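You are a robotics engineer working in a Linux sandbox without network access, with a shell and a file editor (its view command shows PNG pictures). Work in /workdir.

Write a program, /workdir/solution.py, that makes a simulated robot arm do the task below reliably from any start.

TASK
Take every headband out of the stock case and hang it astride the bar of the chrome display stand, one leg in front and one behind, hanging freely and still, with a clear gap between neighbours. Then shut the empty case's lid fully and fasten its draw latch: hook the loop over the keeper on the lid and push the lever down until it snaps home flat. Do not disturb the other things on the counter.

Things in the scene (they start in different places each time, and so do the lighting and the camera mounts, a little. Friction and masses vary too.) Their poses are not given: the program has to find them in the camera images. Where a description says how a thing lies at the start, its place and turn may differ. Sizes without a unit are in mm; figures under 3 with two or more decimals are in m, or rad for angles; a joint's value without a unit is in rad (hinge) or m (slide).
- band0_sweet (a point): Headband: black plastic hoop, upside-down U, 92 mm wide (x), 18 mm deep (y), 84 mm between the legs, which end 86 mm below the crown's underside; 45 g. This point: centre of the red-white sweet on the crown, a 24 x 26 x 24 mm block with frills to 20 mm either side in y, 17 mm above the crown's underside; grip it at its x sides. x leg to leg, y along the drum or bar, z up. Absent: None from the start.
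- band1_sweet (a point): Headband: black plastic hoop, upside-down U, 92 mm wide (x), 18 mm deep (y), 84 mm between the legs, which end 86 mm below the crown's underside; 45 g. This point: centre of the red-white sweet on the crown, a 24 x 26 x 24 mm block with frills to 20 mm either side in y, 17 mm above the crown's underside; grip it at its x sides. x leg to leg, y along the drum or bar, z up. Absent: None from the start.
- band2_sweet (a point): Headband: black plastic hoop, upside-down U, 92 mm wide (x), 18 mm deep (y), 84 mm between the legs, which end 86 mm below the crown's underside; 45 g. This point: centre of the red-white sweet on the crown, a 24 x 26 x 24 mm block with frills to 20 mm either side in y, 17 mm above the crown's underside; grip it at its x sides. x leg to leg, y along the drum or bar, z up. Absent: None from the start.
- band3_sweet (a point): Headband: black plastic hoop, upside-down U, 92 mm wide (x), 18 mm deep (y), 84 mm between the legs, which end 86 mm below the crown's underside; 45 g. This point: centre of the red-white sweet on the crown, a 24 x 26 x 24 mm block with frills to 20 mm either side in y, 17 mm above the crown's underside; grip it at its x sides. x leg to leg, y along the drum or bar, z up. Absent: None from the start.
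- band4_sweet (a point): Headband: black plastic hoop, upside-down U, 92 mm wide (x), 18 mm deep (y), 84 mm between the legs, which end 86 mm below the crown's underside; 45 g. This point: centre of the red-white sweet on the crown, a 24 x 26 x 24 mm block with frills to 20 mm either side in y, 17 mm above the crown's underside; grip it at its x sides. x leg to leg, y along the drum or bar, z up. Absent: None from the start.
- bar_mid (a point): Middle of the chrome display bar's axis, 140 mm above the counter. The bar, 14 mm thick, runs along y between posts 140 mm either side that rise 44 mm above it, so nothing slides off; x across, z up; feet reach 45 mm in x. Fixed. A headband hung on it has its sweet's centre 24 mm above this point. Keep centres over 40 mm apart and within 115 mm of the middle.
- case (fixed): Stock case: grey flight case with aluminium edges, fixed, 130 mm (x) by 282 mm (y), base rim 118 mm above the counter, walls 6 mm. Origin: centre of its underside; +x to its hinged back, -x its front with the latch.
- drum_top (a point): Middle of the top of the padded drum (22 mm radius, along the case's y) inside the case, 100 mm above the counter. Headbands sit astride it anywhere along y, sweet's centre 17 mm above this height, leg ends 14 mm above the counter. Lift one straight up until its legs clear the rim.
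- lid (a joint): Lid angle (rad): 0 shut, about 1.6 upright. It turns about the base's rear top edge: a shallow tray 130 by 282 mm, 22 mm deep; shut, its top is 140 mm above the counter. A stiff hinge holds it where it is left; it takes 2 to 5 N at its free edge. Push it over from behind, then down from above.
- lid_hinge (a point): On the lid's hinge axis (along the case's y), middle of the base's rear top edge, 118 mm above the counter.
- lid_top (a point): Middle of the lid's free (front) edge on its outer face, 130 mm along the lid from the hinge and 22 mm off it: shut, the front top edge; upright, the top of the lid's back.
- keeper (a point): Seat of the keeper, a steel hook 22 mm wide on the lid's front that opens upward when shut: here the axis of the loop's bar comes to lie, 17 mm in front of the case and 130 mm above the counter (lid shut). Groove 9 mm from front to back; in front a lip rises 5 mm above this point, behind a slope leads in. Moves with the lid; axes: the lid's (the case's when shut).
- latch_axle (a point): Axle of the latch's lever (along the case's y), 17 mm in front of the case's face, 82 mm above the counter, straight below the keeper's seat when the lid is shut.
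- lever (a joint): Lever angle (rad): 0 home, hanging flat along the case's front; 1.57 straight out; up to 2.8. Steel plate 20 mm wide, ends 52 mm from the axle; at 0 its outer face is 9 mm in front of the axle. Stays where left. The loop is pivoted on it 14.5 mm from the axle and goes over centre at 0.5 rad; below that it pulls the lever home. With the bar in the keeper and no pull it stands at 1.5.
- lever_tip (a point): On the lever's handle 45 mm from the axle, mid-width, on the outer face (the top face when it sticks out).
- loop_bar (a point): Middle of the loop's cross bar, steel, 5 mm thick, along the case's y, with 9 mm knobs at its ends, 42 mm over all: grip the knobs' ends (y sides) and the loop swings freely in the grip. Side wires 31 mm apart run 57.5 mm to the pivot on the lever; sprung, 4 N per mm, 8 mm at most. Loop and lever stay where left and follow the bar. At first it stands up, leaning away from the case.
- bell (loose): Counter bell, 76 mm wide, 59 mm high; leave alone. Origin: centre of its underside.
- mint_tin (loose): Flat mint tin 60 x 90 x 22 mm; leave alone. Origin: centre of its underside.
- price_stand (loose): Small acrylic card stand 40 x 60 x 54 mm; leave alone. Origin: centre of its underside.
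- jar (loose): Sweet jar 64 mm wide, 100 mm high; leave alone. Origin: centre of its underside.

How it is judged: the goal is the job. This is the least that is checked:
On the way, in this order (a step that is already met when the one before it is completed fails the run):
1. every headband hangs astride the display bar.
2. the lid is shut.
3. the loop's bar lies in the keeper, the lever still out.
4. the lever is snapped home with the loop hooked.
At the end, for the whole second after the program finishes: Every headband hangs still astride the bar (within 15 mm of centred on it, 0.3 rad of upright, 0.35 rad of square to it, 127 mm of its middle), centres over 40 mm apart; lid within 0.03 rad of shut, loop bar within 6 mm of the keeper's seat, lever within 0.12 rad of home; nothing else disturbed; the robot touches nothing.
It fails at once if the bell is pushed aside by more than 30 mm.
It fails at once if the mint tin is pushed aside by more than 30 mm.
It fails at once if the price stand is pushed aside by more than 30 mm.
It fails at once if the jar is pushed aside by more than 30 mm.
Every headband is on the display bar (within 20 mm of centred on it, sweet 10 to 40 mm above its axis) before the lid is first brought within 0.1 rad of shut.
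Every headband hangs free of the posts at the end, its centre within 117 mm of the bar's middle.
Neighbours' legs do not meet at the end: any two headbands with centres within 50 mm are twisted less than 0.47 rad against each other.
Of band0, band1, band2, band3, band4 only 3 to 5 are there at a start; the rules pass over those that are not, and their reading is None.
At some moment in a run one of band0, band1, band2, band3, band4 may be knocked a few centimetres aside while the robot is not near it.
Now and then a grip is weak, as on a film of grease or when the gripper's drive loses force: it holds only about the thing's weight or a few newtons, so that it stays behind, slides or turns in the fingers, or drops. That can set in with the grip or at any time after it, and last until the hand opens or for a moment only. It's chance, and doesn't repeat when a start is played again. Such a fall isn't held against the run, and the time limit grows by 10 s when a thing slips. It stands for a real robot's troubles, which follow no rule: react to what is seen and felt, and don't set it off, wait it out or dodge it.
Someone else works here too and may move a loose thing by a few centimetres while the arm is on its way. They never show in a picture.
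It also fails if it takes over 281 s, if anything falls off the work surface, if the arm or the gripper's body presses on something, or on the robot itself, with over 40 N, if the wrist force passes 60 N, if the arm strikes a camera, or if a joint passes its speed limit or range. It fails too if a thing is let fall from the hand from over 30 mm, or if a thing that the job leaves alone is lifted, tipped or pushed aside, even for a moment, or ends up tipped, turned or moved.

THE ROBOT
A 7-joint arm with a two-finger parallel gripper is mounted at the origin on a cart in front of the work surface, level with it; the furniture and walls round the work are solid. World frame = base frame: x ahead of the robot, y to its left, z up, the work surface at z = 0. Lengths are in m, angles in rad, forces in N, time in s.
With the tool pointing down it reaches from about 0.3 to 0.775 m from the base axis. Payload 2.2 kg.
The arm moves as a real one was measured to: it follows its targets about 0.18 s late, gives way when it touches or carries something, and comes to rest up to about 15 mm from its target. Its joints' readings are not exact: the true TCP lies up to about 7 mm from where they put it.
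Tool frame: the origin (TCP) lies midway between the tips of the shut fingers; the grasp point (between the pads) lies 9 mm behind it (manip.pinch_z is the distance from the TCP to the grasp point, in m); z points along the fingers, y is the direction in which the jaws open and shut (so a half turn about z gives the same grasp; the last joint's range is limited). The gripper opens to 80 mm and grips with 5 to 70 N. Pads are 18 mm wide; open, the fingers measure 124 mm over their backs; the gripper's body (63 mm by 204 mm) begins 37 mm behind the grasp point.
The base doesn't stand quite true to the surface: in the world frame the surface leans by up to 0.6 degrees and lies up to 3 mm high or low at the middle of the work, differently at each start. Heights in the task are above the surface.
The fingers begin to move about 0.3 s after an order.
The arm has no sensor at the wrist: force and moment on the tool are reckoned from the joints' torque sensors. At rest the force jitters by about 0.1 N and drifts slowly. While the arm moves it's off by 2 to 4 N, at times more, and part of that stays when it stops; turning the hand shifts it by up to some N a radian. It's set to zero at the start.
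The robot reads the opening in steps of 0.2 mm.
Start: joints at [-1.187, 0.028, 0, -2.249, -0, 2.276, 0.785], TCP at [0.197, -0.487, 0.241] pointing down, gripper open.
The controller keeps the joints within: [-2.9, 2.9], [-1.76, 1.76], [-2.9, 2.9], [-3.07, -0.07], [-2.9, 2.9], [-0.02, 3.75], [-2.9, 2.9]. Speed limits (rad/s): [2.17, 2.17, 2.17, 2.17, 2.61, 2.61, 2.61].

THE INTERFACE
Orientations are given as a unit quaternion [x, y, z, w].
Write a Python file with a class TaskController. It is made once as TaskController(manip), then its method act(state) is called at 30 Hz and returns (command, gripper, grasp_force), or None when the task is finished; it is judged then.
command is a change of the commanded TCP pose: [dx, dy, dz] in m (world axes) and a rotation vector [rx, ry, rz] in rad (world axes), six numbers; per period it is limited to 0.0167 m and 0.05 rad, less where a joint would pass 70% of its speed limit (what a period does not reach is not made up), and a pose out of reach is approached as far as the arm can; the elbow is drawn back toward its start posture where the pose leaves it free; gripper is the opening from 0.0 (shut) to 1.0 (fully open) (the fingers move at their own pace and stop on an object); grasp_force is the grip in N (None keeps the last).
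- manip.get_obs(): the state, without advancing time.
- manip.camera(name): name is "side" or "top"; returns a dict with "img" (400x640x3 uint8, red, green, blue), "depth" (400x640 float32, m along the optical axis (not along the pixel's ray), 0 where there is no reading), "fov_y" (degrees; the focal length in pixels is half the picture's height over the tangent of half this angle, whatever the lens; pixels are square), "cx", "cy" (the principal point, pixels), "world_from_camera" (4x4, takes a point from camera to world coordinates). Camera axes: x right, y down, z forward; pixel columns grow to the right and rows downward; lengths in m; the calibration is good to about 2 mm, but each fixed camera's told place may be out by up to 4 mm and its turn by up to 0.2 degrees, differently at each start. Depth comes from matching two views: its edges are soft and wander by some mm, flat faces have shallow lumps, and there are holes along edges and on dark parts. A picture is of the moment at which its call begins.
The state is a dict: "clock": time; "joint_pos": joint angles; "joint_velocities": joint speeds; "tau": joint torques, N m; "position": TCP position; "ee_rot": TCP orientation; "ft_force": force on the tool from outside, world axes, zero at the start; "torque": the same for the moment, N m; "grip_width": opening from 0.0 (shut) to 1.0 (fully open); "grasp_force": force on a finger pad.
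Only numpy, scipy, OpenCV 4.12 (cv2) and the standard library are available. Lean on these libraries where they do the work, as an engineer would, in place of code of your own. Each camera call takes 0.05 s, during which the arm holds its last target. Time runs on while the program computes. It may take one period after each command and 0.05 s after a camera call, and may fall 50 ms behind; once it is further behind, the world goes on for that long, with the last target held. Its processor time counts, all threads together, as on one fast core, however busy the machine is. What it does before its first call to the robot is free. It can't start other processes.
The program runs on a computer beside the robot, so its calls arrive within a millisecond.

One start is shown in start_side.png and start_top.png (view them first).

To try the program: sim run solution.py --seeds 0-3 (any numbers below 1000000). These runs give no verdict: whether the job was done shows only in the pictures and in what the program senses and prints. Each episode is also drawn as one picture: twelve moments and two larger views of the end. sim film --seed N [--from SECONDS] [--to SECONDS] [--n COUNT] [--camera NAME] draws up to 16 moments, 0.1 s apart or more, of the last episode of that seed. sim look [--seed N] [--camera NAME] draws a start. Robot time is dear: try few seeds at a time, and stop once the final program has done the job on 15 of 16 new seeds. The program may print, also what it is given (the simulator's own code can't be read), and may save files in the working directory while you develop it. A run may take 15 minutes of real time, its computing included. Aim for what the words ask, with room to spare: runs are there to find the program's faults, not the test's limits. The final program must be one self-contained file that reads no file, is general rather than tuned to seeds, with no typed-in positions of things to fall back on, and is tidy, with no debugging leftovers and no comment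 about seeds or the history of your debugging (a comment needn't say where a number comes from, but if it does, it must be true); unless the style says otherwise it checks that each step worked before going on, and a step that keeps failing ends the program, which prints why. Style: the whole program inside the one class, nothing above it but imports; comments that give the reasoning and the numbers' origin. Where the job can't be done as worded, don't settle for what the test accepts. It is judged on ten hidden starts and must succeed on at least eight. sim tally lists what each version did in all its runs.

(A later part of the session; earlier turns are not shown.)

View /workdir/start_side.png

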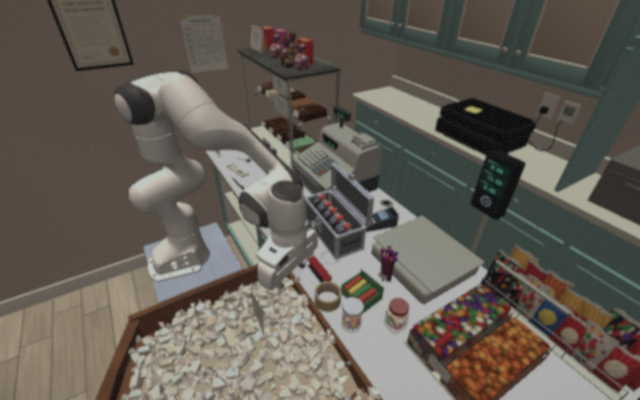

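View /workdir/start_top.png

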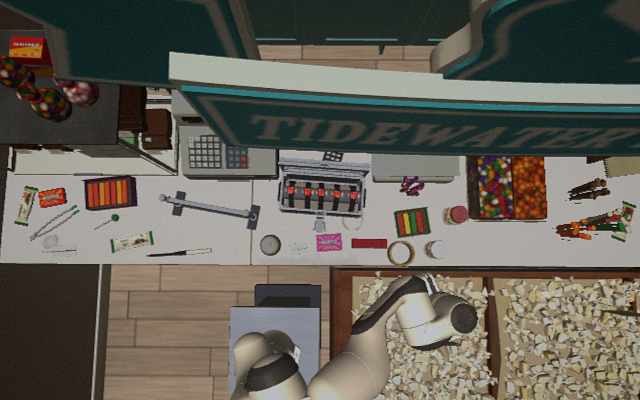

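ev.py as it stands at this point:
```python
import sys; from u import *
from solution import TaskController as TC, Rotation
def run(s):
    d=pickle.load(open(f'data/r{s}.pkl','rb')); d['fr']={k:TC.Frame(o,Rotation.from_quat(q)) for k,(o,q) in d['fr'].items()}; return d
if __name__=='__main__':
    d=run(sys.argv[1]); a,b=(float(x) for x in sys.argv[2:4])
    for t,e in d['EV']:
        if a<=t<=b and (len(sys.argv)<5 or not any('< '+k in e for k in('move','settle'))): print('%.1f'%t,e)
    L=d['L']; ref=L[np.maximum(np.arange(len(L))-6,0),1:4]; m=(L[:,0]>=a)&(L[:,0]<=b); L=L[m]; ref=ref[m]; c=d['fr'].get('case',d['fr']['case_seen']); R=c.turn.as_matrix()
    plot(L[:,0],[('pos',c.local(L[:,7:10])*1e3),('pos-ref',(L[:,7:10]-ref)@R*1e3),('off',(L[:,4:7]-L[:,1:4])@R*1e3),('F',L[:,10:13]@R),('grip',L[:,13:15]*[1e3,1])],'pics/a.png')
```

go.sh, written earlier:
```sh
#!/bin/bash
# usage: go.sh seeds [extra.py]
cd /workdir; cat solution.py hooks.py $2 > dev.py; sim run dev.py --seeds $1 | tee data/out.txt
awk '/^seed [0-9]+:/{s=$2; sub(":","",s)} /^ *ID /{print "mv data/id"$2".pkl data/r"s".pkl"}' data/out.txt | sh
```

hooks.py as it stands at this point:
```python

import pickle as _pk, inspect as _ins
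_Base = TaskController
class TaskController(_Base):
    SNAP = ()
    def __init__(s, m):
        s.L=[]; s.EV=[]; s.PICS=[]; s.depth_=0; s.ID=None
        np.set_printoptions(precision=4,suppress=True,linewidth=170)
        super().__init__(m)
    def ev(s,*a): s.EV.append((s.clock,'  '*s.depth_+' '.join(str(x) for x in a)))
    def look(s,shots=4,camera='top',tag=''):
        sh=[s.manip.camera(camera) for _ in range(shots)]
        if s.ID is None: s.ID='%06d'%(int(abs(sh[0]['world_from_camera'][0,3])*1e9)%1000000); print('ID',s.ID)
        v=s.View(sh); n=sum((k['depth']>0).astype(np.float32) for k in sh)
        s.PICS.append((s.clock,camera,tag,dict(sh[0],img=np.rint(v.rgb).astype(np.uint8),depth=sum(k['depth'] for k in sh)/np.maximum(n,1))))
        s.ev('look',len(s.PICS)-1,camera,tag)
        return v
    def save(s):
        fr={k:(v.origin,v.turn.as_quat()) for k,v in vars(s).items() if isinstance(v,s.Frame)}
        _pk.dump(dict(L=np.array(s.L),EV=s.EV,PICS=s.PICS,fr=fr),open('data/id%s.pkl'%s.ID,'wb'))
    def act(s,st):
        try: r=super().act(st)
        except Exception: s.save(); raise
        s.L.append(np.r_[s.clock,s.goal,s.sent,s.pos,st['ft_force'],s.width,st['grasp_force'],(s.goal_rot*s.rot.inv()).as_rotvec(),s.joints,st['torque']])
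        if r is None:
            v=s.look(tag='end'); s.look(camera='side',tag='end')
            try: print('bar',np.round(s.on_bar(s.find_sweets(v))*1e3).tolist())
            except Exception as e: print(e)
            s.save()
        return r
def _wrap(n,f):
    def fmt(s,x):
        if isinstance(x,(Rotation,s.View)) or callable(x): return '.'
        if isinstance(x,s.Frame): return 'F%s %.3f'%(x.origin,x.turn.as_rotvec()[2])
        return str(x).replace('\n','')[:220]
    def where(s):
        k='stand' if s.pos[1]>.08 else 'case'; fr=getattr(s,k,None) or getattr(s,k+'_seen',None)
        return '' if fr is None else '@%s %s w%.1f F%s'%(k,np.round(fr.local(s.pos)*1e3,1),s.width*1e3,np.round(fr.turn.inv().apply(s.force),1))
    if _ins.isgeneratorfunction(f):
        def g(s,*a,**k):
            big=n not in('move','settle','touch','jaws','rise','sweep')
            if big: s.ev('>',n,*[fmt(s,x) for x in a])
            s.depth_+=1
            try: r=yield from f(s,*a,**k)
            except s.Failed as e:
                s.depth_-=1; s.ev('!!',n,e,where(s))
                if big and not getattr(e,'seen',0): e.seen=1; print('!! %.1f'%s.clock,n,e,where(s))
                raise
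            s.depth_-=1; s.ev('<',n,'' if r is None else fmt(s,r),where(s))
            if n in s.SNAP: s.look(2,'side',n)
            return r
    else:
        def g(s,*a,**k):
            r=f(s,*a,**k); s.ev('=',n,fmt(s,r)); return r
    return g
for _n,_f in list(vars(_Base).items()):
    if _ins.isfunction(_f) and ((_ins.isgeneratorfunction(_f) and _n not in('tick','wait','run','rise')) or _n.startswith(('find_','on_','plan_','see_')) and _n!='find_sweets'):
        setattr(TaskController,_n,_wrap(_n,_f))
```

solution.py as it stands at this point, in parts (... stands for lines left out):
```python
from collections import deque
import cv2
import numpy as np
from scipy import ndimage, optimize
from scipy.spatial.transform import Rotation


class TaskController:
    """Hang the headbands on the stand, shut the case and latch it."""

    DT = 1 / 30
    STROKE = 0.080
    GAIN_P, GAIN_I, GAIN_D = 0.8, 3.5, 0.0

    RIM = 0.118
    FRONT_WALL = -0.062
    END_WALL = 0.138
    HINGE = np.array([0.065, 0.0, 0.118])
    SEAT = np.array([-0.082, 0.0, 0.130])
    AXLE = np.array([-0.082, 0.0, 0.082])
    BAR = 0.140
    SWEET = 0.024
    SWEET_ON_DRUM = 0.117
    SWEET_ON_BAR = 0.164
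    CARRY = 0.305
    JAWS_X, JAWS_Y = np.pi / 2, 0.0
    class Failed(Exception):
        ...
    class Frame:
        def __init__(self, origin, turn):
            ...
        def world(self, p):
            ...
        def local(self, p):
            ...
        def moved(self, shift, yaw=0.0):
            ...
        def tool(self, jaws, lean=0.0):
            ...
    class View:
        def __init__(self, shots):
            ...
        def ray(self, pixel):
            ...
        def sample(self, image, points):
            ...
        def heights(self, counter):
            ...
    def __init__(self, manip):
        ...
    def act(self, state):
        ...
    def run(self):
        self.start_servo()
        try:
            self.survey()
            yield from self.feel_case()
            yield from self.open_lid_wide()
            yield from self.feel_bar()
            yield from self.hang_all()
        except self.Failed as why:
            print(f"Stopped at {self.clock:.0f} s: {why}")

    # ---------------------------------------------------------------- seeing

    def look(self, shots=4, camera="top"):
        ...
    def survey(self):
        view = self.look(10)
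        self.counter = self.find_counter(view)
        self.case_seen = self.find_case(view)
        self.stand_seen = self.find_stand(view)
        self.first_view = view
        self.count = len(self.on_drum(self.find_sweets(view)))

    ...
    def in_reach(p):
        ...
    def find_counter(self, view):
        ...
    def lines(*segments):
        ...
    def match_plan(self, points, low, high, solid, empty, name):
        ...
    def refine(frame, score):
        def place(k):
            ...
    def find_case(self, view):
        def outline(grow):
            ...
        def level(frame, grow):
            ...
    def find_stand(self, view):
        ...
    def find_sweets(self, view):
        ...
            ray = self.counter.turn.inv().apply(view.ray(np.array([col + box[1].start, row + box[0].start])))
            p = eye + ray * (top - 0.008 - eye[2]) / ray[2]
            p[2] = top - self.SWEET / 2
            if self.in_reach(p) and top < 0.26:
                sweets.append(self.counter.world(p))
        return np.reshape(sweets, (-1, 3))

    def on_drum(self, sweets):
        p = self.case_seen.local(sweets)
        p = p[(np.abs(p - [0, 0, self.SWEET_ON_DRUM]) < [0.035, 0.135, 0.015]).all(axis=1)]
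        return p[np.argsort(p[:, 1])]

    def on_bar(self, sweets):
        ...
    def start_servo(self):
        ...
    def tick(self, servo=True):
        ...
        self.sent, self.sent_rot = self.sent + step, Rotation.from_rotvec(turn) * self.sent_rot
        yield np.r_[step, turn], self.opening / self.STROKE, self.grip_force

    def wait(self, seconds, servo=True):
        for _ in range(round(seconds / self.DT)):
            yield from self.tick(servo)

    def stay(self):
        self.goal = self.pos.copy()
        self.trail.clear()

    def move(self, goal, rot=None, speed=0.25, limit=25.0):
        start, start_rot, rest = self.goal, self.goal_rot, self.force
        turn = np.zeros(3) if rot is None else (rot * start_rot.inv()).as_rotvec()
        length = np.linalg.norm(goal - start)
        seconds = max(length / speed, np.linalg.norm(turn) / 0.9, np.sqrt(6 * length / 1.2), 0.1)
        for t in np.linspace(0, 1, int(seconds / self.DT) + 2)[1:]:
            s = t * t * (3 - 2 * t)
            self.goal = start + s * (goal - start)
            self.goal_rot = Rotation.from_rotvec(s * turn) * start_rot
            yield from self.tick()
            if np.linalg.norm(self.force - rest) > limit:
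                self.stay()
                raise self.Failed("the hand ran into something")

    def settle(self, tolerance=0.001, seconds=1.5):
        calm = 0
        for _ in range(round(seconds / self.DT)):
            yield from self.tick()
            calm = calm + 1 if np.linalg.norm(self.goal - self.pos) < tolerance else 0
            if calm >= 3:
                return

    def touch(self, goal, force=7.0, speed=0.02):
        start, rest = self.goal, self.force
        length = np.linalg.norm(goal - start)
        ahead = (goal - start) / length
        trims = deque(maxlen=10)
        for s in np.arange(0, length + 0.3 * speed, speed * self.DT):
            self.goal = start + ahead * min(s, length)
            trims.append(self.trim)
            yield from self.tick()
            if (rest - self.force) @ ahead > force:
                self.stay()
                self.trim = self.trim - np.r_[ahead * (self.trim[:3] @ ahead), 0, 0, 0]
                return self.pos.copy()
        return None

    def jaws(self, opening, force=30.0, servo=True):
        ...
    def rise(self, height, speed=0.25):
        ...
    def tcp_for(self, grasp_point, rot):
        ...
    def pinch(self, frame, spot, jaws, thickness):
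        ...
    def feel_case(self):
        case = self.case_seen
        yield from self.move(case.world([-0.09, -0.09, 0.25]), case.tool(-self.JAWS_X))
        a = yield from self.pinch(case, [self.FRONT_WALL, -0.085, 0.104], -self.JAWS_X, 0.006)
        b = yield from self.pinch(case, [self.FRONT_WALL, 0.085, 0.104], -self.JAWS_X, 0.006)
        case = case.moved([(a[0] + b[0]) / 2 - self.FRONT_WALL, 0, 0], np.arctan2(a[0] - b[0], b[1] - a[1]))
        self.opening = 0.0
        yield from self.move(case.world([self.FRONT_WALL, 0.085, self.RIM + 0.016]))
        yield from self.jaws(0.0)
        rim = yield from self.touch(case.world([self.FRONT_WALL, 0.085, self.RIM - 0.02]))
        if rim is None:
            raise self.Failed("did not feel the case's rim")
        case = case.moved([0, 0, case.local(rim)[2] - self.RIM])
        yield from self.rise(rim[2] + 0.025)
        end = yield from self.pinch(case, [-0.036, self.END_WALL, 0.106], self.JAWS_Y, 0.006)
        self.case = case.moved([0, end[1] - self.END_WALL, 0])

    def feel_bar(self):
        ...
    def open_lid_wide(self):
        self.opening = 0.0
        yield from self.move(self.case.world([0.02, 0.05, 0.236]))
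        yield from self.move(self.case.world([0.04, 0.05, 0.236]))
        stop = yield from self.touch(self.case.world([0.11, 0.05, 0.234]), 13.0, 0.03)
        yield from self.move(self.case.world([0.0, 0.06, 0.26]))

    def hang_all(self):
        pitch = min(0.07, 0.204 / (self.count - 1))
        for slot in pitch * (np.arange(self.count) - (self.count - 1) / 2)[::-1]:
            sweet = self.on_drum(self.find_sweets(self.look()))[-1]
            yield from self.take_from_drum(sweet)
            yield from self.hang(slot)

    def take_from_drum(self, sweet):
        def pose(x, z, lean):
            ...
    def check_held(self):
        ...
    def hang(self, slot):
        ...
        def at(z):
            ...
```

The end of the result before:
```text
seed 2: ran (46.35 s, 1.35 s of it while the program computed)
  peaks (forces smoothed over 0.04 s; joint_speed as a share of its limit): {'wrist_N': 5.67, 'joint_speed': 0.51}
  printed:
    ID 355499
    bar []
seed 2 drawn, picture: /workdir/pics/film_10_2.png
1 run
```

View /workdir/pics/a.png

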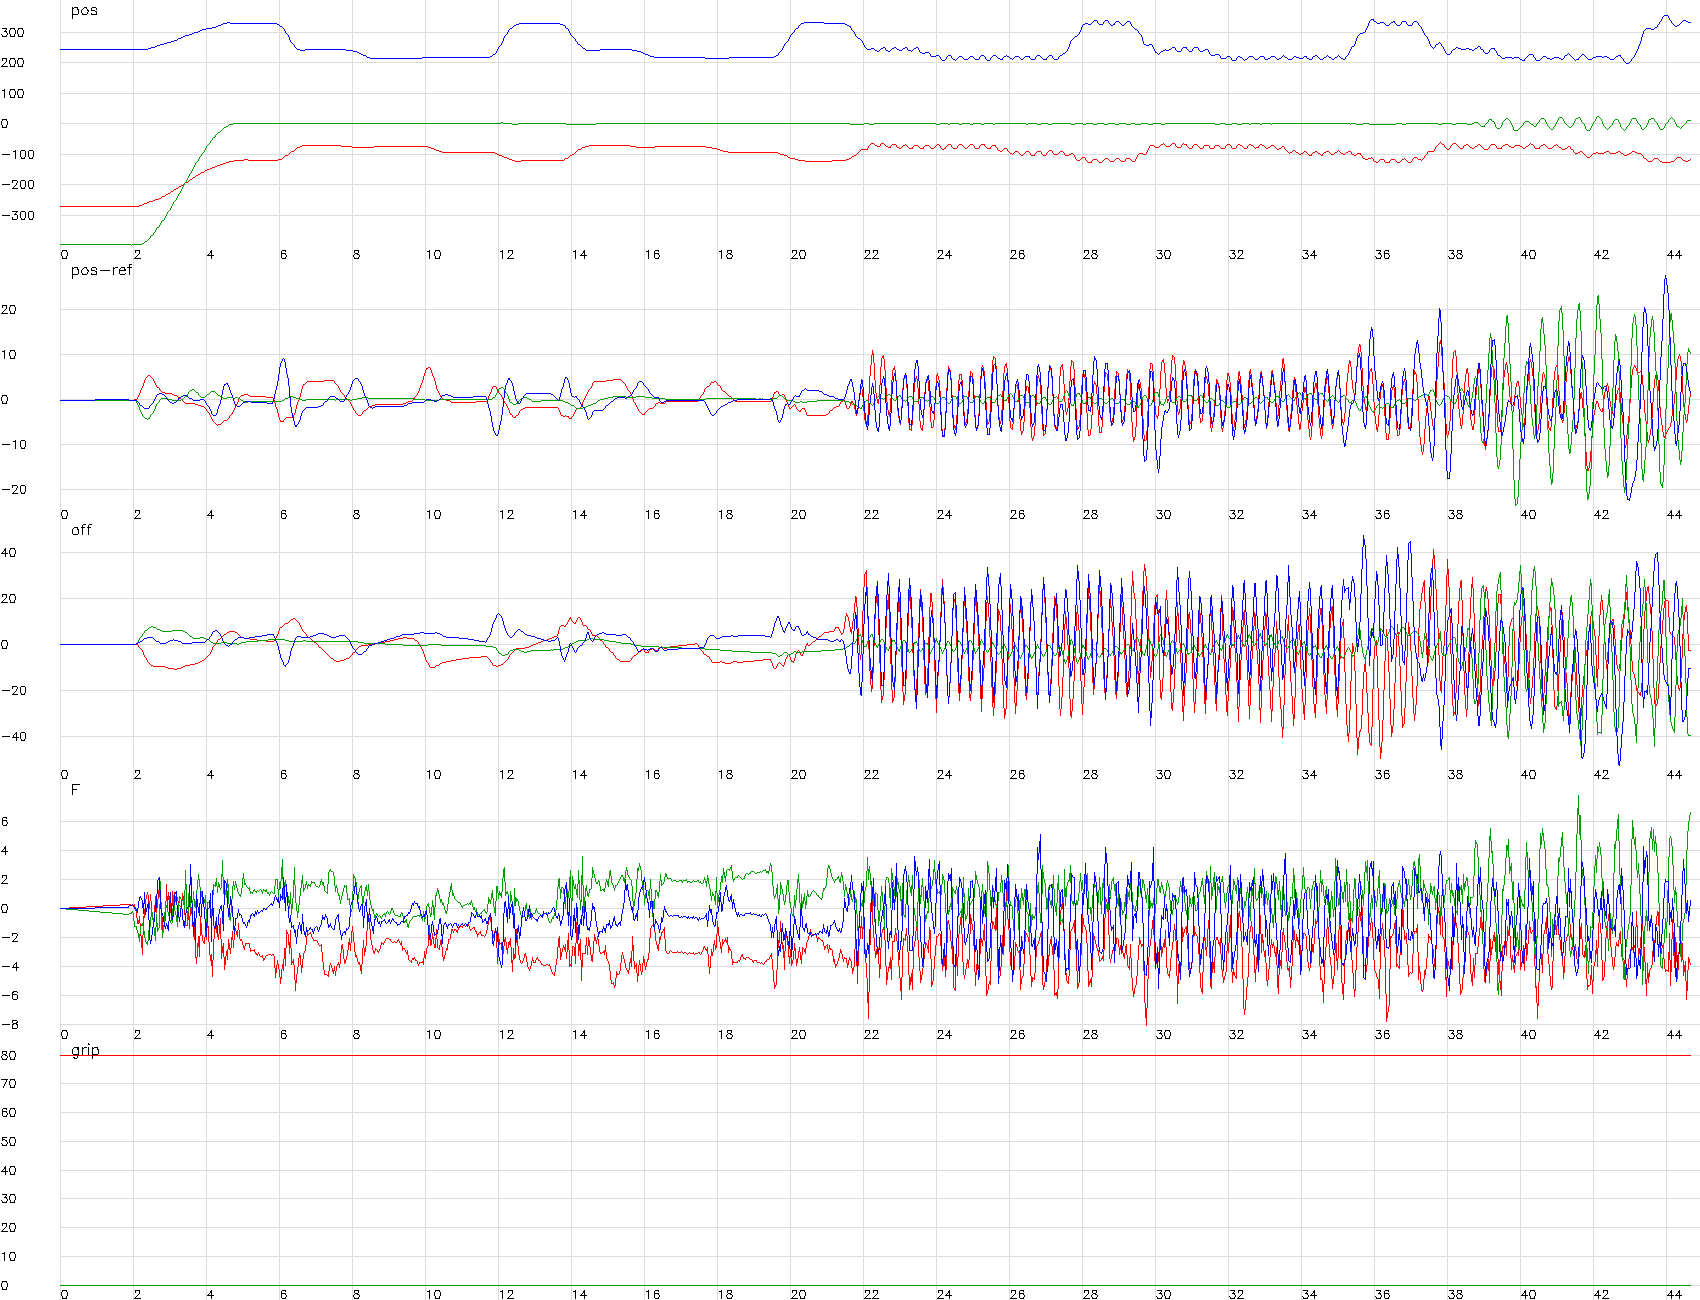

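```bash
cd /workdir; python3 - <<'E'
from ev import *
L=run(1)['L']
for t in range(0,44,2):
    m=(L[:,0]>=t)&(L[:,0]<t+2); print(t,np.round((L[m,4:7]-L[m,1:4]).mean(0)*1e3),np.round(L[m,18:25].mean(0),2))
s=open('solution.py').read()
s=s.replace("0.8, 3.5, 0.0","0.7, 4.0, 0.06")
s=s.replace('''            yield from self.open_lid_wide()
''','''            yield from self.lay_loop_down()
            yield from self.open_lid_wide()
''').replace('''            yield from self.hang_all()
''','''            yield from self.hang_all()
            yield from self.shut_lid()
            yield from self.hook_loop()
            yield from self.press_lever()
            yield from self.hang_all()
''')
s=s.replace('''        self.count = len(self.on_drum(self.find_sweets(view)))
''','''        stock = self.on_drum(self.find_sweets(view))
        if not len(stock):
            raise self.Failed("no headband is to be seen in the case")
        self.case_seen = self.case_seen.moved([np.median(stock[:, 0]), 0, 0])
        self.loop = self.find_loop(view)
        reach = min(0.102, 0.035 * (len(stock) - 1))
        self.slots = np.linspace(-reach, reach, len(stock))
''')
s=s.replace('''    def on_drum(self''','''    def find_loop(self, view):
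        p = self.case_seen.local(view.points[view.valid])
        p = p[(np.abs(p - [-0.13, 0, 0.11]) < [0.038, 0.01, 0.045]).all(axis=1)]
        if len(p) < 6:
            raise self.Failed("the latch's loop is not in the picture")
        ridge = p[np.argsort(p[:, 2])[-6:]].mean(axis=0)
        return np.array([ridge[0], 0, ridge[2] + 0.010])

    def on_drum(self''')
a=s.index("    def move(self"); b=s.index("    def settle(")
s=s[:a]+'''    def sweep(self, path, seconds, rot=None, limit=25.0):
        start_rot, rest = self.goal_rot, self.force
        turn = np.zeros(3) if rot is None else (rot * start_rot.inv()).as_rotvec()
        seconds = max(seconds, np.linalg.norm(turn) / 0.9)
        for t in np.linspace(0, 1, int(seconds / self.DT) + 2)[1:]:
            s = t * t * (3 - 2 * t)
            self.goal = path(s)
            self.goal_rot = Rotation.from_rotvec(s * turn) * start_rot
            yield from self.tick()
            if np.linalg.norm(self.force - rest) > limit:
                self.stay(self.force - rest)
                raise self.Failed("the hand ran into something")

    def move(self, goal, rot=None, speed=0.25, limit=25.0):
        start = self.goal
        length = np.linalg.norm(goal - start)
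        seconds = max(length / speed, np.sqrt(6 * length / 1.0))
        yield from self.sweep(lambda s: start + s * (goal - start), seconds, rot, limit)

'''+s[b:]
s=s.replace('''    def stay(self):
''','''    def stay(self, load=(0, 0, 0)):
        self.trim[:3] += np.asarray(load) / 2000
''')
s=s.replace('''                self.stay()
                self.trim = self.trim - np.r_[ahead * (self.trim[:3] @ ahead), 0, 0, 0]
''','''                self.stay(self.force - rest)
''').replace("        trims = deque(maxlen=10)\n","").replace("            trims.append(self.trim)\n","")
s=s.replace('''        case = case.moved([0, 0, case.local(rim)[2] - self.RIM])
        yield from self.rise(rim[2] + 0.025)
        end = yield from self.pinch(case, [-0.036, self.END_WALL, 0.106], self.JAWS_Y, 0.006)
        self.case = case.moved([0, end[1] - self.END_WALL, 0])
''','''        self.case = case.moved([0, 0, case.local(rim)[2] - self.RIM])
        yield from self.rise(rim[2] + 0.04)
''')
a=s.index("    def hang_all(")
s=s[:a]+'''    def step_back(self):
        yield from self.rise(0.23)
        yield from self.move(np.array([0.31, 0.0, 0.25]), self.counter.tool(self.JAWS_X - 0.2))
        yield from self.wait(0.15)

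    def hang_all(self):
        failures = 0
        while True:
            yield from self.step_back()
            sweets = self.find_sweets(self.look())
            stock, hung = self.on_drum(sweets), self.on_bar(sweets)
            shift = self.plan_shift(hung)
            try:
                if shift is not None:
                    yield from self.shift_on_bar(*shift)
                elif len(stock):
                    yield from self.take_from_drum(stock[-1])
                    yield from self.hang(self.slots[-1 - len(hung)])
                elif len(hung) < len(self.slots):
                    raise self.Failed("a headband is missing")
                else:
                    return
            except self.Failed:
                failures += 1
                if failures > 3:
                    raise
                yield from self.jaws(0.045)

    def plan_shift(self, hung):
        free = len(self.slots) - len(hung)
        places = np.r_[self.slots[:free], hung[:, 1]]
        astray = np.abs(places - self.slots)
        if np.abs(places).max() < 0.111 and (np.diff(places) > 0.045).all():
            astray = np.r_[np.zeros(free), np.abs(hung[:, 0])]
            if astray.max() < 0.007:
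                return None
        for i in free + np.argsort(-astray[free:]):
            if (np.abs(np.delete(hung[:, 1], i - free) - self.slots[i]) > 0.04).all():
                return hung[i - free], self.slots[i]
        return None

    def take_from_drum(self, sweet):
        def pose(x, z, lean):
            rot = self.case.tool(self.JAWS_X, lean)
            return self.tcp_for(self.case.world([x, sweet[1], z]), rot), rot
        self.opening = 0.047
        before = self.see_from_side(sweet)
        yield from self.move(*pose(-0.05, 0.215, 0.36))
        if np.abs(self.see_from_side(sweet) - before).sum() > 0.7 * before.sum():
            raise self.Failed("the headband has moved")
        yield from self.move(*pose(-0.009, 0.140, 0.36), speed=0.08, limit=15.0)
        yield from self.settle(0.003, 0.5)
        yield from self.move(*pose(-0.0075, 0.118, 0.36), speed=0.018, limit=12.0)
        yield from self.settle(0.002, 0.6)
        self.opening, self.grip_force = 0.030, 8.0
        yield from self.move(*pose(-0.017, 0.118, 0.26), speed=0.012)
        yield from self.jaws(0.0, 40.0)
        self.check_held()
        yield from self.move(*pose(-0.021, 0.25, 0.26), speed=0.09, limit=15.0)
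        self.check_held()
        yield from self.move(*pose(-0.040, self.CARRY, 0.2))
        self.check_held()

    def see_from_side(self, sweet):
        view = self.look(1, "side")
        grid = np.stack(np.meshgrid(*[np.linspace(-0.02, 0.02, 11)] * 2, [0.0]), axis=-1)
        redness = np.maximum(view.rgb[..., 0] - 1.4 * view.rgb[..., 1], 0)
        return view.sample(redness, self.case_seen.world(sweet + grid))

    def check_held(self):
        if abs(self.width - self.SWEET) > 0.004:
            raise self.Failed(f"the sweet is not in the jaws (they are {self.width * 1000:.0f} mm apart)")

    def over_bar(self, y, height, x=0.0):
        rot = self.stand.tool(self.JAWS_X)
        return self.tcp_for(self.stand.world([x, y, height]), rot), rot

    def hang(self, slot):
        yield from self.move(*self.over_bar(slot, self.CARRY))
        self.check_held()
        yield from self.move(*self.over_bar(slot, self.SWEET_ON_BAR + 0.016), speed=0.11, limit=15.0)
        yield from self.set_down(slot)

    def set_down(self, slot):
        yield from self.settle(0.002, 0.5)
        yield from self.touch(self.over_bar(slot, self.SWEET_ON_BAR - 0.012)[0], 5.0)
        yield from self.jaws(0.05)

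    def shift_on_bar(self, sweet, slot):
        x, y, _ = sweet
        self.opening = 0.055
        yield from self.move(*self.over_bar(y, 0.23, x))
        yield from self.move(*self.over_bar(y, self.SWEET_ON_BAR + 0.002, x), speed=0.05, limit=12.0)
        yield from self.settle(0.002)
        yield from self.jaws(0.0, 40.0)
        self.check_held()
        yield from self.move(*self.over_bar(y, self.SWEET_ON_BAR + 0.014))
        yield from self.move(*self.over_bar(slot, self.SWEET_ON_BAR + 0.014), speed=0.05, limit=12.0)
        yield from self.set_down(slot)

    # ---------------------------------------------------------------- lid and latch

    def grip_loop(self):
        rot = self.case.tool(self.JAWS_Y)
        spot = self.tcp_for(self.case.world(self.loop), rot)
        self.opening = 0.074
        yield from self.move(np.r_[spot[:2], 0.16], rot)
        yield from self.move(spot, speed=0.035, limit=12.0)
        yield from self.settle()
        at = self.case.local(self.pos)
        yield from self.jaws(0.0, 30.0, servo=False)
        self.stay()
        self.check_loop()
        return at

    def check_loop(self):
        if abs(self.width - 0.042) > 0.003:
            raise self.Failed(f"the loop is not in the jaws (they are {self.width * 1000:.0f} mm apart)")

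    def swing_loop(self, target, seconds):
        pivot = self.AXLE + [-0.013, 0, -0.005]
        start = self.case.local(self.goal) + [0, 0, self.manip.pinch_z]
        ends = [np.log(complex(p[0] - pivot[0], p[2] - pivot[2]) / 1j) for p in (start, target)]

        def path(s):
            arm = 1j * np.exp(ends[0] + s * (ends[1] - ends[0]))
            return self.tcp_for(self.case.world(pivot + [arm.real, start[1], arm.imag]), self.goal_rot)
        yield from self.sweep(path, seconds, limit=20.0)
        yield from self.settle(0.0015, 0.8)
        self.check_loop()

    def lay_loop_down(self):
        yield from self.grip_loop()
        self.case = self.case.moved([0, self.case.local(self.pos)[1], 0])
        yield from self.swing_loop([-0.142, 0, 0.106], 1.2)
        self.loop = self.case.local(self.pos) * [1, 0, 1] + [0, 0, self.manip.pinch_z]
        yield from self.jaws(0.06)
        yield from self.rise(0.17)

    def shut_lid(self):
        def behind(angle):
            c, s = np.cos(angle), np.sin(angle)
            return self.case.world(self.HINGE + [-0.116 * c + 0.022 * s + 0.009, 0.04, 0.116 * s + 0.022 * c])
        self.opening = 0.0
        yield from self.move(self.case.world([0, 0.04, 0.285]), self.case.tool(self.JAWS_Y))
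        yield from self.move(np.r_[behind(1.85)[:2], 0.28])
        yield from self.move(behind(1.85) + [0, 0, 0.004], speed=0.06, limit=15.0)
        yield from self.sweep(lambda s: behind(1.85 - 1.73 * s) + [0, 0, 0.004 * (1 - s)], 4.0)
        top = yield from self.touch(behind(-0.15), 12.0)
        yield from self.rise(0.17)
        if top is None or self.case.local(top)[2] > 0.143:
            raise self.Failed("the lid did not shut")

    def hook_loop(self):
        yield from self.grip_loop()
        yield from self.swing_loop(self.SEAT + [-0.022, 0, 0.013], 1.8)
        yield from self.swing_loop(self.SEAT + [0.002, 0, 0.014], 1.2)
        yield from self.touch(self.goal + self.case.turn.apply([-0.002, 0, -0.022]), 6.0, 0.015)
        lip = yield from self.touch(self.goal + self.case.turn.apply([-0.012, 0, -0.003]), 6.0, 0.012)
        self.check_loop()
        yield from self.wait(0.3)
        yield from self.jaws(0.06)
        yield from self.rise(0.16)
        if lip is None:
            raise self.Failed("the loop did not catch in the keeper")

    def press_lever(self):
        lean = 0.5

        def on_lever(angle):
            c, s = np.cos(angle), np.sin(angle)
            out = 0.009 + 0.009 * abs(np.cos(angle + lean))
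            return self.case.world(self.AXLE + [-0.038 * s - out * c, 0, -0.038 * c + out * s])
        self.opening = 0.0
        yield from self.move(self.case.world([-0.135, 0, 0.15]), self.case.tool(self.JAWS_Y, lean))
        yield from self.jaws(0.0)
        yield from self.move(on_lever(1.7), speed=0.05, limit=15.0)
        yield from self.sweep(lambda s: on_lever(1.7 - 1.45 * s), 3.0, limit=30.0)
        yield from self.wait(0.3)
        home = yield from self.touch(self.goal + self.case.turn.apply([0.02, 0, 0]), 8.0, 0.015)
        yield from self.move(self.case.world([-0.125, 0, 0.075]), speed=0.06)
        yield from self.rise(0.2)
        if home is None or self.case.local(home)[0] < self.case.local(on_lever(0.1))[0]:
            raise self.Failed("the lever did not go home")
'''
open('solution.py','w').write(s)
h=open('hooks.py').read()
h=h.replace("'run','rise')","'run','rise','move')").replace("        return str(x)","        if isinstance(x,np.ndarray) and x.ndim==3:\n            p=getattr(s,'prev_',x); s.prev_=x; return 'sum %.0f diff %.2f'%(x.sum(),abs(x-p).sum()/(p.sum()+1e-6))\n        return str(x)")
open('hooks.py','w').write(h)
E
echo "TaskController.SNAP=('swing_loop','shut_lid','hook_loop','press_lever')" > x.py; ./go.sh 2 x.py; python3 ev.py 2 0 300
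```

```text
0 [-3.  7.  2.] [-1.15 -0.    0.04 -2.28  0.    2.28  0.92]
2 [ 3. -1. -1.] [-0.83  0.01  0.27 -2.38 -0.01  2.38  1.92]
4 [-2.  0.  2.] [-0.65  0.22  0.16 -2.36 -0.07  2.56  2.09]
6 [ 1. -2.  5.] [-0.58  0.27  0.09 -2.34 -0.06  2.61  2.07]
8 [-2.  1.  1.] [-0.36  0.13  0.13 -2.42 -0.02  2.54  2.3 ]
10 [ 4. -2.  1.] [-0.24  0.19  0.09 -2.45 -0.03  2.63  2.39]
12 [-3.  1.  6.] [-0.2   0.21  0.05 -2.44 -0.03  2.65  2.39]
14 [-2.  1. -0.] [-0.19  0.16  0.04 -2.41 -0.01  2.56  2.38]
16 [ 2. -1.  1.] [-0.18  0.16  0.06 -2.4  -0.01  2.55  2.03]
18 [ 4. -2. -1.] [-0.17  0.25  0.12 -2.31 -0.04  2.55  0.94]
20 [-5.  1.  5.] [-0.12  0.29  0.07 -2.31 -0.04  2.59  0.93]
22 [ 0. -1.  4.] [-0.15  0.21  0.02 -2.21 -0.01  2.41  0.84]
24 [ 3.  2. -0.] [-0.2   0.28 -0.02 -1.91  0.01  2.17  0.72]
26 [-19.   1.   1.] [-0.03 -0.02  0.1  -2.27  0.01  2.24  0.15]
28 [-13.   0.  -1.] [ 0.21  0.07  0.13 -2.42  0.    2.48 -0.4 ]
30 [-12.   0.   5.] [ 0.27  0.14  0.07 -2.44 -0.02  2.58 -0.39]
32 [-9.  4.  1.] [ 0.42  0.19  0.08 -2.26 -0.02  2.44 -0.23]
34 [-16.  -2.   3.] [ 0.55  0.35  0.07 -2.12 -0.03  2.46 -0.09]
36 [-16.  -1.   5.] [ 0.57  0.29  0.05 -2.12 -0.02  2.41 -0.1 ]
38 [-19.  -2.   1.] [ 0.35 -0.03 -0.17 -2.44 -0.1   2.61 -0.4 ]
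40 [-13.  -0.   3.] [ 0.06  0.22 -0.16 -2.47  0.1   3.03 -0.81]
42 [-9.  1. -3.] [-0.01  0.28 -0.09 -2.46  0.08  3.07 -0.79]
seed 2: ran (105.96 s, 0.59 s of it while the program computed)
  peaks (forces smoothed over 0.04 s; joint_speed as a share of its limit): {'wrist_N': 16.23, 'joint_speed': 0.57}; upsets: ['band4 knocked at 55.0 s']
  printed:
    ID 355499
    !! 104.3 hook_loop the loop did not catch in the keeper @case [-92.7   1.2 143.1] w59.9 F[ 0.1  1.2 -1.7]
    Stopped at 104 s: the loop did not catch in the keeper
    bar [[2.0, -71.0, 160.0], [1.0, -1.0, 160.0], [-3.0, 81.0, 161.0]]
seed 2 drawn, picture: /workdir/pics/film_11_2.png
1 run
0.0 look 0 top 
0.0 = find_counter F[0.     0.     0.0026] 0.000
0.0 = find_case F[ 0.5624 -0.1702  0.002 ] -0.260
0.0 = find_stand F[0.4598 0.2737 0.0054] -0.213
0.0 = on_drum [[ 0.0025 -0.1049  0.1144] [ 0.0043  0.002   0.1155] [ 0.0043  0.1103  0.1148]]
0.0 = find_loop [-0.1195  0.      0.1199]
0.0 > feel_case
2.6   < sweep  @case [-101.9  -98.1  252.5] w80.0 F[-0.4 -0.7  0.5]
2.6   > pinch F[ 0.5665 -0.1713  0.002 ] -0.260 [-0.062, -0.085, 0.104] -1.5707963267948966 0.006
3.4     < sweep  @case [-66.2 -85.1 147.7] w36.6 F[ 0.9 -1.9 -0.8]
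4.7     < settle  @case [-59.8 -85.5 138.8] w35.9 F[ 0.8 -0.7  2.1]
5.4     < sweep  @case [-65.5 -84.  109.3] w35.9 F[-1.6 -2.3  1.1]
6.0     < settle  @case [-63.1 -84.9 103.2] w35.9 F[-1.5 -1.9  1.6]
6.8     < jaws  @case [-62.8 -85.  103.4] w5.8 F[-4.  -0.4  3. ]
7.4     < jaws  @case [-62.8 -85.  103.3] w25.5 F[-2.  -1.   0.7]
7.8     < sweep  @case [-60.1 -85.9 121.8] w25.9 F[-0.7 -1.8 -1.9]
7.8   < pinch [-0.0628 -0.085   0.1034] @case [-60.1 -85.9 121.8] w25.9 F[-0.7 -1.8 -1.9]
7.8   > pinch F[ 0.5665 -0.1713  0.002 ] -0.260 [-0.062, 0.085, 0.104] -1.5707963267948966 0.006
8.9     < sweep  @case [-63.3  75.  139.3] w35.9 F[ 0.9 -2.   0.4]
9.2     < settle  @case [-64.   84.8 139.3] w35.9 F[-0.4 -3.9 -0.8]
10.0     < sweep  @case [-63.4  84.7 107.3] w35.9 F[-0.6 -3.2 -2. ]
10.6     < settle  @case [-62.5  84.7 102.6] w35.9 F[ 0.3 -2.8 -0.9]
11.4     < jaws  @case [-61.1  84.4 103.1] w5.8 F[ 0.  -2.1 -0.3]
12.0     < jaws  @case [-60.9  83.4 103. ] w25.5 F[ 1.3 -1.9  1.5]
12.5     < sweep  @case [-57.9  83.6 122.1] w25.9 F[-0.4 -2.7 -1.9]
12.5   < pinch [-0.0611  0.0844  0.1031] @case [-57.9  83.6 122.1] w25.9 F[-0.4 -2.7 -1.9]
12.7   < sweep  @case [-57.9  84.6 144. ] w25.9 F[-0.4 -3.2  1.9]
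13.1   < jaws  @case [-61.1  86.  135.5] w1.0 F[ 0.4 -2.  -0.5]
14.4   < touch [ 0.5295 -0.0735  0.1205] @case [-61.   85.9 117.8] w0.5 F[-2.1 -1.1  7.8]
14.9   < sweep  @case [-62.2  85.1 141.1] w0.5 F[-0.7 -3.1 -1.4]
14.9 < feel_case  @case [-62.2  85.1 141.1] w0.5 F[-0.7 -3.1 -1.4]
14.9 > lay_loop_down
14.9   > grip_loop
16.6     < sweep  @case [-118.7    2.4  158.4] w74.0 F[-1.1  1.7 -0.3]
18.0     < sweep  @case [-121.5   -0.7  112.6] w74.0 F[-0.   0.8  0.2]
18.5     < settle  @case [-120.    -0.2  111.2] w74.0 F[-1.1  1.9  1.5]
19.3     < jaws  @case [-119.7   -5.   111.3] w41.0 F[-0.2 -1.6 -0.1]
19.3   < grip_loop [-0.12   -0.0002  0.1112] @case [-119.7   -5.   111.3] w41.0 F[-0.2 -1.6 -0.1]
19.3   > swing_loop [-0.142, 0, 0.106] 1.2
20.6     < sweep  @case [-137.2    0.    96.8] w41.0 F[ 6.1 -2.5 -1.6]
21.3     < settle  @case [-141.     0.    96.6] w41.0 F[ 6.1 -1.2 -2.6]
21.3   < swing_loop  @case [-141.     0.    96.6] w41.0 F[ 6.1 -1.2 -2.6]
21.3   look 1 side swing_loop
22.0   < jaws  @case [-149.4    0.4   95. ] w59.2 F[ 1.6 -0.8 -0.5]
22.7   < sweep  @case [-142.3    1.1  158.9] w59.9 F[-0.4  0.5 -0. ]
22.7 < lay_loop_down  @case [-142.3    1.1  158.9] w59.9 F[-0.4  0.5 -0. ]
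22.7 > open_lid_wide
23.7   < sweep  @case [  9.5  47.3 230. ] w0.5 F[-0.1 -0.2 -0.2]
24.1   < sweep  @case [ 32.3  51.2 235.2] w0.5 F[-0.9  1.8  0.9]
25.5   < touch [ 0.6428 -0.148   0.2373] @case [ 67.   49.7 235.2] w0.5 F[-14.5   0.4   1.2]
26.2   < sweep  @case [ 29.7  61.9 259.2] w0.5 F[1.1 0.1 0.4]
26.2 < open_lid_wide  @case [ 29.7  61.9 259.2] w0.5 F[1.1 0.1 0.4]
26.2 > feel_bar
28.0   < sweep  @stand [  3.1 -97.1 240.2] w0.5 F[-2.3  1.6 -0.7]
28.0   > pinch F[0.4585 0.2689 0.0051] -0.213 [0, -0.085, 0.131] 1.5707963267948966 0.014
28.7     < sweep  @stand [ -2.6 -90.3 176.9] w32.5 F[-2.7  0.6  0. ]
29.3     < settle  @stand [  0.3 -89.5 163.6] w43.9 F[-3.5 -0.6 -0.1]
30.0     < sweep  @stand [ -0.8 -90.6 137. ] w43.9 F[-3.   0.1  0.7]
30.1     < settle  @stand [ -0.5 -90.5 129.2] w43.9 F[-1.8  1.3 -0.6]
30.9     < jaws  @stand [  1.4 -89.9 128.8] w13.3 F[-4.5  0.3  2.1]
31.5     < jaws  @stand [  1.5 -90.1 128.7] w33.5 F[-1.9  1.6 -0.3]
32.0     < sweep  @stand [  3.1 -90.1 148.1] w33.9 F[-3.3  1.5 -2.2]
32.0   < pinch [ 0.0016 -0.0849  0.129 ] @stand [  3.1 -90.1 148.1] w33.9 F[-3.3  1.5 -2.2]
32.0   > pinch F[0.4585 0.2689 0.0051] -0.213 [0, 0.085, 0.131] 1.5707963267948966 0.014
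33.1     < sweep  @stand [ -1.3  69.1 164.7] w43.9 F[-2.7  1.3  0.7]
34.3     < settle  @stand [  1.3  81.5 165.7] w43.9 F[-2.4  0.2 -1.7]
35.0     < sweep  @stand [ -2.   77.7 136. ] w43.9 F[-3.3  0.9  0.7]
35.7     < settle  @stand [ -0.5  79.3 129.9] w43.9 F[-1.   1.3 -0.9]
36.5     < jaws  @stand [  3.5  78.9 130.7] w13.3 F[-5.9 -1.2 -0.2]
37.1     < jaws  @stand [  4.1  78.3 130.7] w33.5 F[-4.5  0.5  0.2]
37.6     < sweep  @stand [  5.8  80.8 150.2] w33.9 F[-3.4  0.4 -0.8]
37.6   < pinch [0.0037 0.0838 0.1309] @stand [  5.8  80.8 150.2] w33.9 F[-3.4  0.4 -0.8]
38.2   < sweep  @stand [  1.   85.3 212.3] w33.9 F[-3.   0.4 -0.8]
38.2 < feel_bar  @stand [  1.   85.3 212.3] w33.9 F[-3.   0.4 -0.8]
38.2 > hang_all
38.2   > step_back
38.2     < sweep  @stand [  0.8  85.2 217.7] w33.9 F[-2.3  1.2 -1.2]
39.8     < sweep  @case [-295.5  113.4  247. ] w33.9 F[-3.3  0.6 -0.8]
39.9   < step_back  @case [-298.   102.7  247.6] w33.9 F[-4.1  2.  -1.9]
39.9   look 2 top 
39.9   = on_drum [[-0.0019 -0.1052  0.114 ] [ 0.0001  0.002   0.115 ] [ 0.0001  0.1104  0.114 ]]
39.9   = on_bar []
39.9   = plan_shift None
39.9   > take_from_drum [0.0001 0.1104 0.114 ]
39.9     look 3 side 
39.9     = see_from_side sum 779 diff 0.00
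41.4     < sweep  @case [-57.6 107.5 204.5] w47.0 F[-3.5  0.4 -1. ]
41.4     look 4 side 
41.4     = see_from_side sum 767 diff 0.04
42.5     < sweep  @case [ -8.  110.2 135. ] w47.0 F[-2.2  1.1  0.3]
42.6     < settle  @case [ -5.1 110.2 130.7] w47.0 F[-2.7  0.6  1.6]
43.9     < sweep  @case [ -4.8 110.2 110.8] w47.0 F[-2.2  1.5  1.6]
44.0     < settle  @case [ -4.9 110.2 109.8] w47.0 F[-2.2  1.1 -0. ]
44.8     < sweep  @case [-12.5 110.5 107.9] w30.1 F[-3.2  1.3 -0.3]
45.4     < jaws  @case [-14.4 110.5 109.5] w23.5 F[-3.2  1.   0. ]
46.9     < sweep  @case [-20.6 110.4 237.7] w23.5 F[-2.   1.  -0.9]
47.5     < sweep  @case [-32.7 110.1 287. ] w23.5 F[-2.7  0.6 -1.4]
47.5   < take_from_drum  @case [-32.7 110.1 287. ] w23.5 F[-2.7  0.6 -1.4]
47.5   > hang 0.07
49.1     < sweep  @stand [  5.   58.4 294.4] w23.5 F[-3.3  1.7 -1.8]
50.3     < sweep  @stand [ -0.6  70.4 177.3] w23.5 F[-3.   1.8  0. ]
50.3     > set_down 0.07
50.4       < settle  @stand [ -0.1  70.3 169.9] w23.5 F[-3.2  1.7  0.7]
51.5       < touch [0.4773 0.3349 0.1604] @stand [  0.7  69.8 154.7] w23.5 F[-2.1 -0.3  6.4]
52.2       < jaws  @stand [  1.1  69.6 154.5] w49.5 F[-1.1  2.3  1.3]
52.2     < set_down  @stand [  1.1  69.6 154.5] w49.5 F[-1.1  2.3  1.3]
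52.2   < hang  @stand [  1.1  69.6 154.5] w49.5 F[-1.1  2.3  1.3]
52.2   > step_back
52.9     < sweep  @stand [  0.7  70.1 216.1] w50.0 F[-2.9  0.7 -0.4]
54.4     < sweep  @case [-295.2  114.   247.1] w50.0 F[-2.6 -0.5 -0.1]
54.5   < step_back  @case [-298.2  102.7  247.6] w50.0 F[-2.6  0.8 -0.7]
54.5   look 5 top 
54.5   = on_drum [[-0.0017 -0.1049  0.1141] [ 0.0001  0.002   0.1151]]
54.5   = on_bar [[0.0026 0.071  0.1618]]
54.5   = plan_shift None
54.5   > take_from_drum [0.0001 0.002  0.1151]
54.5     look 6 side 
54.5     = see_from_side sum 1050 diff 0.49
56.0     < sweep  @case [-56.8   4.  205. ] w47.0 F[-4.1 -0.1 -1.6]
56.0     look 7 side 
56.0     = see_from_side sum 1031 diff 0.04
57.2     < sweep  @case [ -8.    1.4 134.8] w47.0 F[-3.3  0.7 -1.3]
57.3     < settle  @case [ -5.1   1.4 130.6] w47.0 F[-2.7 -0.5 -0.6]
58.5     < sweep  @case [ -4.7   1.4 110.9] w47.0 F[-2.6  0.7 -0. ]
58.6     < settle  @case [ -4.7   1.3 109.9] w47.0 F[-3.   1.8  1. ]
59.5     < sweep  @case [-12.8   1.3 108.1] w30.1 F[-1.3  0.1 -1.3]
60.1     < jaws  @case [-14.5   2.3 109.4] w23.5 F[-2.1  0.7 -0.1]
61.6     < sweep  @case [-20.8   1.7 237.7] w23.5 F[-4.2 -0.1 -1.7]
62.2     < sweep  @case [-32.8   1.7 287. ] w23.5 F[-2.5  1.3 -0.6]
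62.2   < take_from_drum  @case [-32.8   1.7 287. ] w23.5 F[-2.5  1.3 -0.6]
62.2   > hang 0.0
63.9     < sweep  @stand [  3.6 -11.9 294.6] w23.5 F[-3.4  2.1 -1.1]
65.1     < sweep  @stand [ -0.2   0.3 177.2] w23.5 F[-2.3  1.4 -0.4]
65.1     > set_down 0.0
65.2       < settle  @stand [  0.1   0.4 169.8] w23.5 F[-3.2  2.6 -1.4]
66.2       < touch [0.4611 0.2667 0.1611] @stand [  0.2  -0.3 156. ] w23.5 F[-3.8  0.6  4.4]
66.9       < jaws  @stand [  1.   -0.6 155.8] w49.5 F[-3.5  2.3 -1.5]
66.9     < set_down  @stand [  1.   -0.6 155.8] w49.5 F[-3.5  2.3 -1.5]
66.9   < hang  @stand [  1.   -0.6 155.8] w49.5 F[-3.5  2.3 -1.5]
66.9   > step_back
67.5     < sweep  @stand [ -0.1  -0.4 216.4] w50.0 F[-3.3  0.4  1. ]
68.9     < sweep  @case [-294.1  114.   247.3] w50.0 F[-1.5 -0.1 -0.3]
69.0   < step_back  @case [-298.   102.8  247.9] w50.0 F[-2.4 -0.  -1.3]
69.0   look 8 top 
69.0   = on_drum [[-0.0018 -0.1049  0.1147]]
69.0   = on_bar [[ 0.0015 -0.0006  0.1599] [-0.0015  0.0817  0.1597]]
69.0   = plan_shift None
69.0   > take_from_drum [-0.0018 -0.1049  0.1147]
69.0     look 9 side 
69.0     = see_from_side sum 1196 diff 0.27
70.7     < sweep  @case [-55.4 -99.4 205.4] w47.0 F[-2.1  0.1 -1. ]
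70.7     look 10 side 
70.7     = see_from_side sum 1192 diff 0.03
71.8     < sweep  @case [  -8.1 -105.5  134.8] w47.0 F[-2.9  0.6 -0.6]
71.9     < settle  @case [  -5.3 -105.7  130.6] w47.0 F[-3.3 -0.   1. ]
73.2     < sweep  @case [  -4.  -105.3  110.9] w47.0 F[-2.8  1.5  0.4]
73.3     < settle  @case [  -3.9 -105.2  109.8] w47.0 F[-2.7  1.4  0.4]
74.1     < sweep  @case [ -14.7 -104.4  108.2] w30.1 F[-2.3  1.3  1.9]
74.7     < jaws  @case [ -15.8 -104.1  109.7] w23.8 F[-3.6  1.6 -0.2]
76.2     < sweep  @case [ -21.4 -104.2  237.3] w23.8 F[-2.6  2.  -0.1]
76.8     < sweep  @case [ -32.9 -105.1  286.9] w23.8 F[-3.4  1.8 -1.7]
76.8   < take_from_drum  @case [ -32.9 -105.1  286.9] w23.8 F[-3.4  1.8 -1.7]
76.8   > hang -0.07
78.7     < sweep  @stand [  0.5 -82.2 296.4] w23.8 F[-4.3  0.9 -1.3]
79.8     < sweep  @stand [ -0.1 -69.8 177.1] w23.8 F[-2.3  0.3 -0.4]
79.8     > set_down -0.07
80.0       < settle  @stand [  0.2 -69.6 169.6] w23.8 F[-4.2  1.  -1. ]
81.1       < touch [0.4457 0.199  0.1586] @stand [  0.3 -69.8 154. ] w23.8 F[-5.1 -0.6  4.9]
81.8       < jaws  @stand [  0.8 -70.1 153.8] w49.5 F[-2.1  0.1 -0.6]
81.8     < set_down  @stand [  0.8 -70.1 153.8] w49.5 F[-2.1  0.1 -0.6]
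81.8   < hang  @stand [  0.8 -70.1 153.8] w49.5 F[-2.1  0.1 -0.6]
81.8   > step_back
82.4     < sweep  @stand [  0.8 -69.3 216.1] w50.0 F[-2.7  0.1  0.4]
83.7     < sweep  @case [-292.6  113.7  247.5] w50.0 F[-4.6  1.  -0.5]
83.8   < step_back  @case [-297.6  102.9  248.2] w50.0 F[-4.7 -0.7 -0.3]
83.8   look 11 top 
83.8   = on_drum []
83.8   = on_bar [[ 0.0018 -0.0708  0.1605] [ 0.0015 -0.0006  0.16  ] [-0.0024  0.0809  0.1607]]
83.8   = plan_shift None
83.8 < hang_all  @case [-297.6  102.9  248.2] w50.0 F[-4.7 -0.7 -0.3]
83.8 > shut_lid
85.8   < sweep  @case [ -4.7  42.4 282.1] w0.5 F[-0.3  0.8 -0.4]
86.7   < sweep  @case [114.9  40.9 275.3] w0.5 F[ 0.2  1.7 -0.3]
87.6   < sweep  @case [129.8  40.6 231.3] w0.5 F[-0.7  0.1 -0.2]
91.6   < sweep  @case [-40.4  39.6 154.9] w0.5 F[-1.2  1.6  1.6]
92.8   < touch [ 0.5364 -0.1278  0.1423] @case [-40.8  39.9 140.2] w0.5 F[-6.6  2.3 14.7]
93.2   < sweep  @case [-41.3  40.1 150.7] w0.5 F[-0.4  1.8 -1.5]
93.2 < shut_lid  @case [-41.3  40.1 150.7] w0.5 F[-0.4  1.8 -1.5]
93.2 look 12 side shut_lid
93.2 > hook_loop
93.2   > grip_loop
94.2     < sweep  @case [-129.5    5.   160.3] w49.2 F[-0.1  0.3  0.8]
95.9     < sweep  @case [-141.1   -0.8   97.7] w74.0 F[-0.8  0.2  1.3]
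96.0     < settle  @case [-140.9   -0.8   96.3] w74.0 F[-0.5  0.2  1.1]
96.9     < jaws  @case [-140.5   -0.8   96.1] w41.2 F[ 0.6 -0.4 -0.2]
96.9   < grip_loop [-0.1409 -0.0008  0.0963] @case [-140.5   -0.8   96.1] w41.2 F[ 0.6 -0.4 -0.2]
96.9   > swing_loop [-0.104  0.     0.143] 1.8
98.7     < sweep  @case [-107.7   -1.5  132.5] w41.2 F[-1.8 -0.2 -9. ]
99.2     < settle  @case [-104.7   -1.5  133.5] w41.2 F[-1.8 -0.3 -8.4]
99.2   < swing_loop  @case [-104.7   -1.5  133.5] w41.2 F[-1.8 -0.3 -8.4]
99.2   look 13 side swing_loop
99.2   > swing_loop [-0.08   0.     0.144] 1.2
100.6     < sweep  @case [-82.8  -1.2 134.7] w41.2 F[-4.3 -0.7 -9.4]
100.8     < settle  @case [-80.8  -1.2 134.5] w41.2 F[ -4.8  -0.8 -10.5]
100.8   < swing_loop  @case [-80.8  -1.2 134.5] w41.2 F[ -4.8  -0.8 -10.5]
100.8   look 14 side swing_loop
101.6   < touch [ 0.489  -0.1572  0.1338] @case [-78.7  -1.1 132. ] w41.2 F[-3.3 -1.5 -3.4]
103.0   < touch  @case [-86.5  -0.9 132.1] w41.2 F[ 1.7 -4.  -1.6]
103.8   < jaws  @case [-93.7   1.  127.5] w59.2 F[ 0.5  1.8 -1.5]
104.3   < sweep  @case [-92.7   1.2 143.1] w59.9 F[ 0.1  1.2 -1.7]
104.3 !! hook_loop the loop did not catch in the keeper @case [-92.7   1.2 143.1] w59.9 F[ 0.1  1.2 -1.7]
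104.3 look 15 top end
104.3 look 16 side end
104.3 = on_bar [[ 0.002  -0.0709  0.1602] [ 0.0015 -0.0007  0.1601] [-0.0034  0.0811  0.1614]]
```

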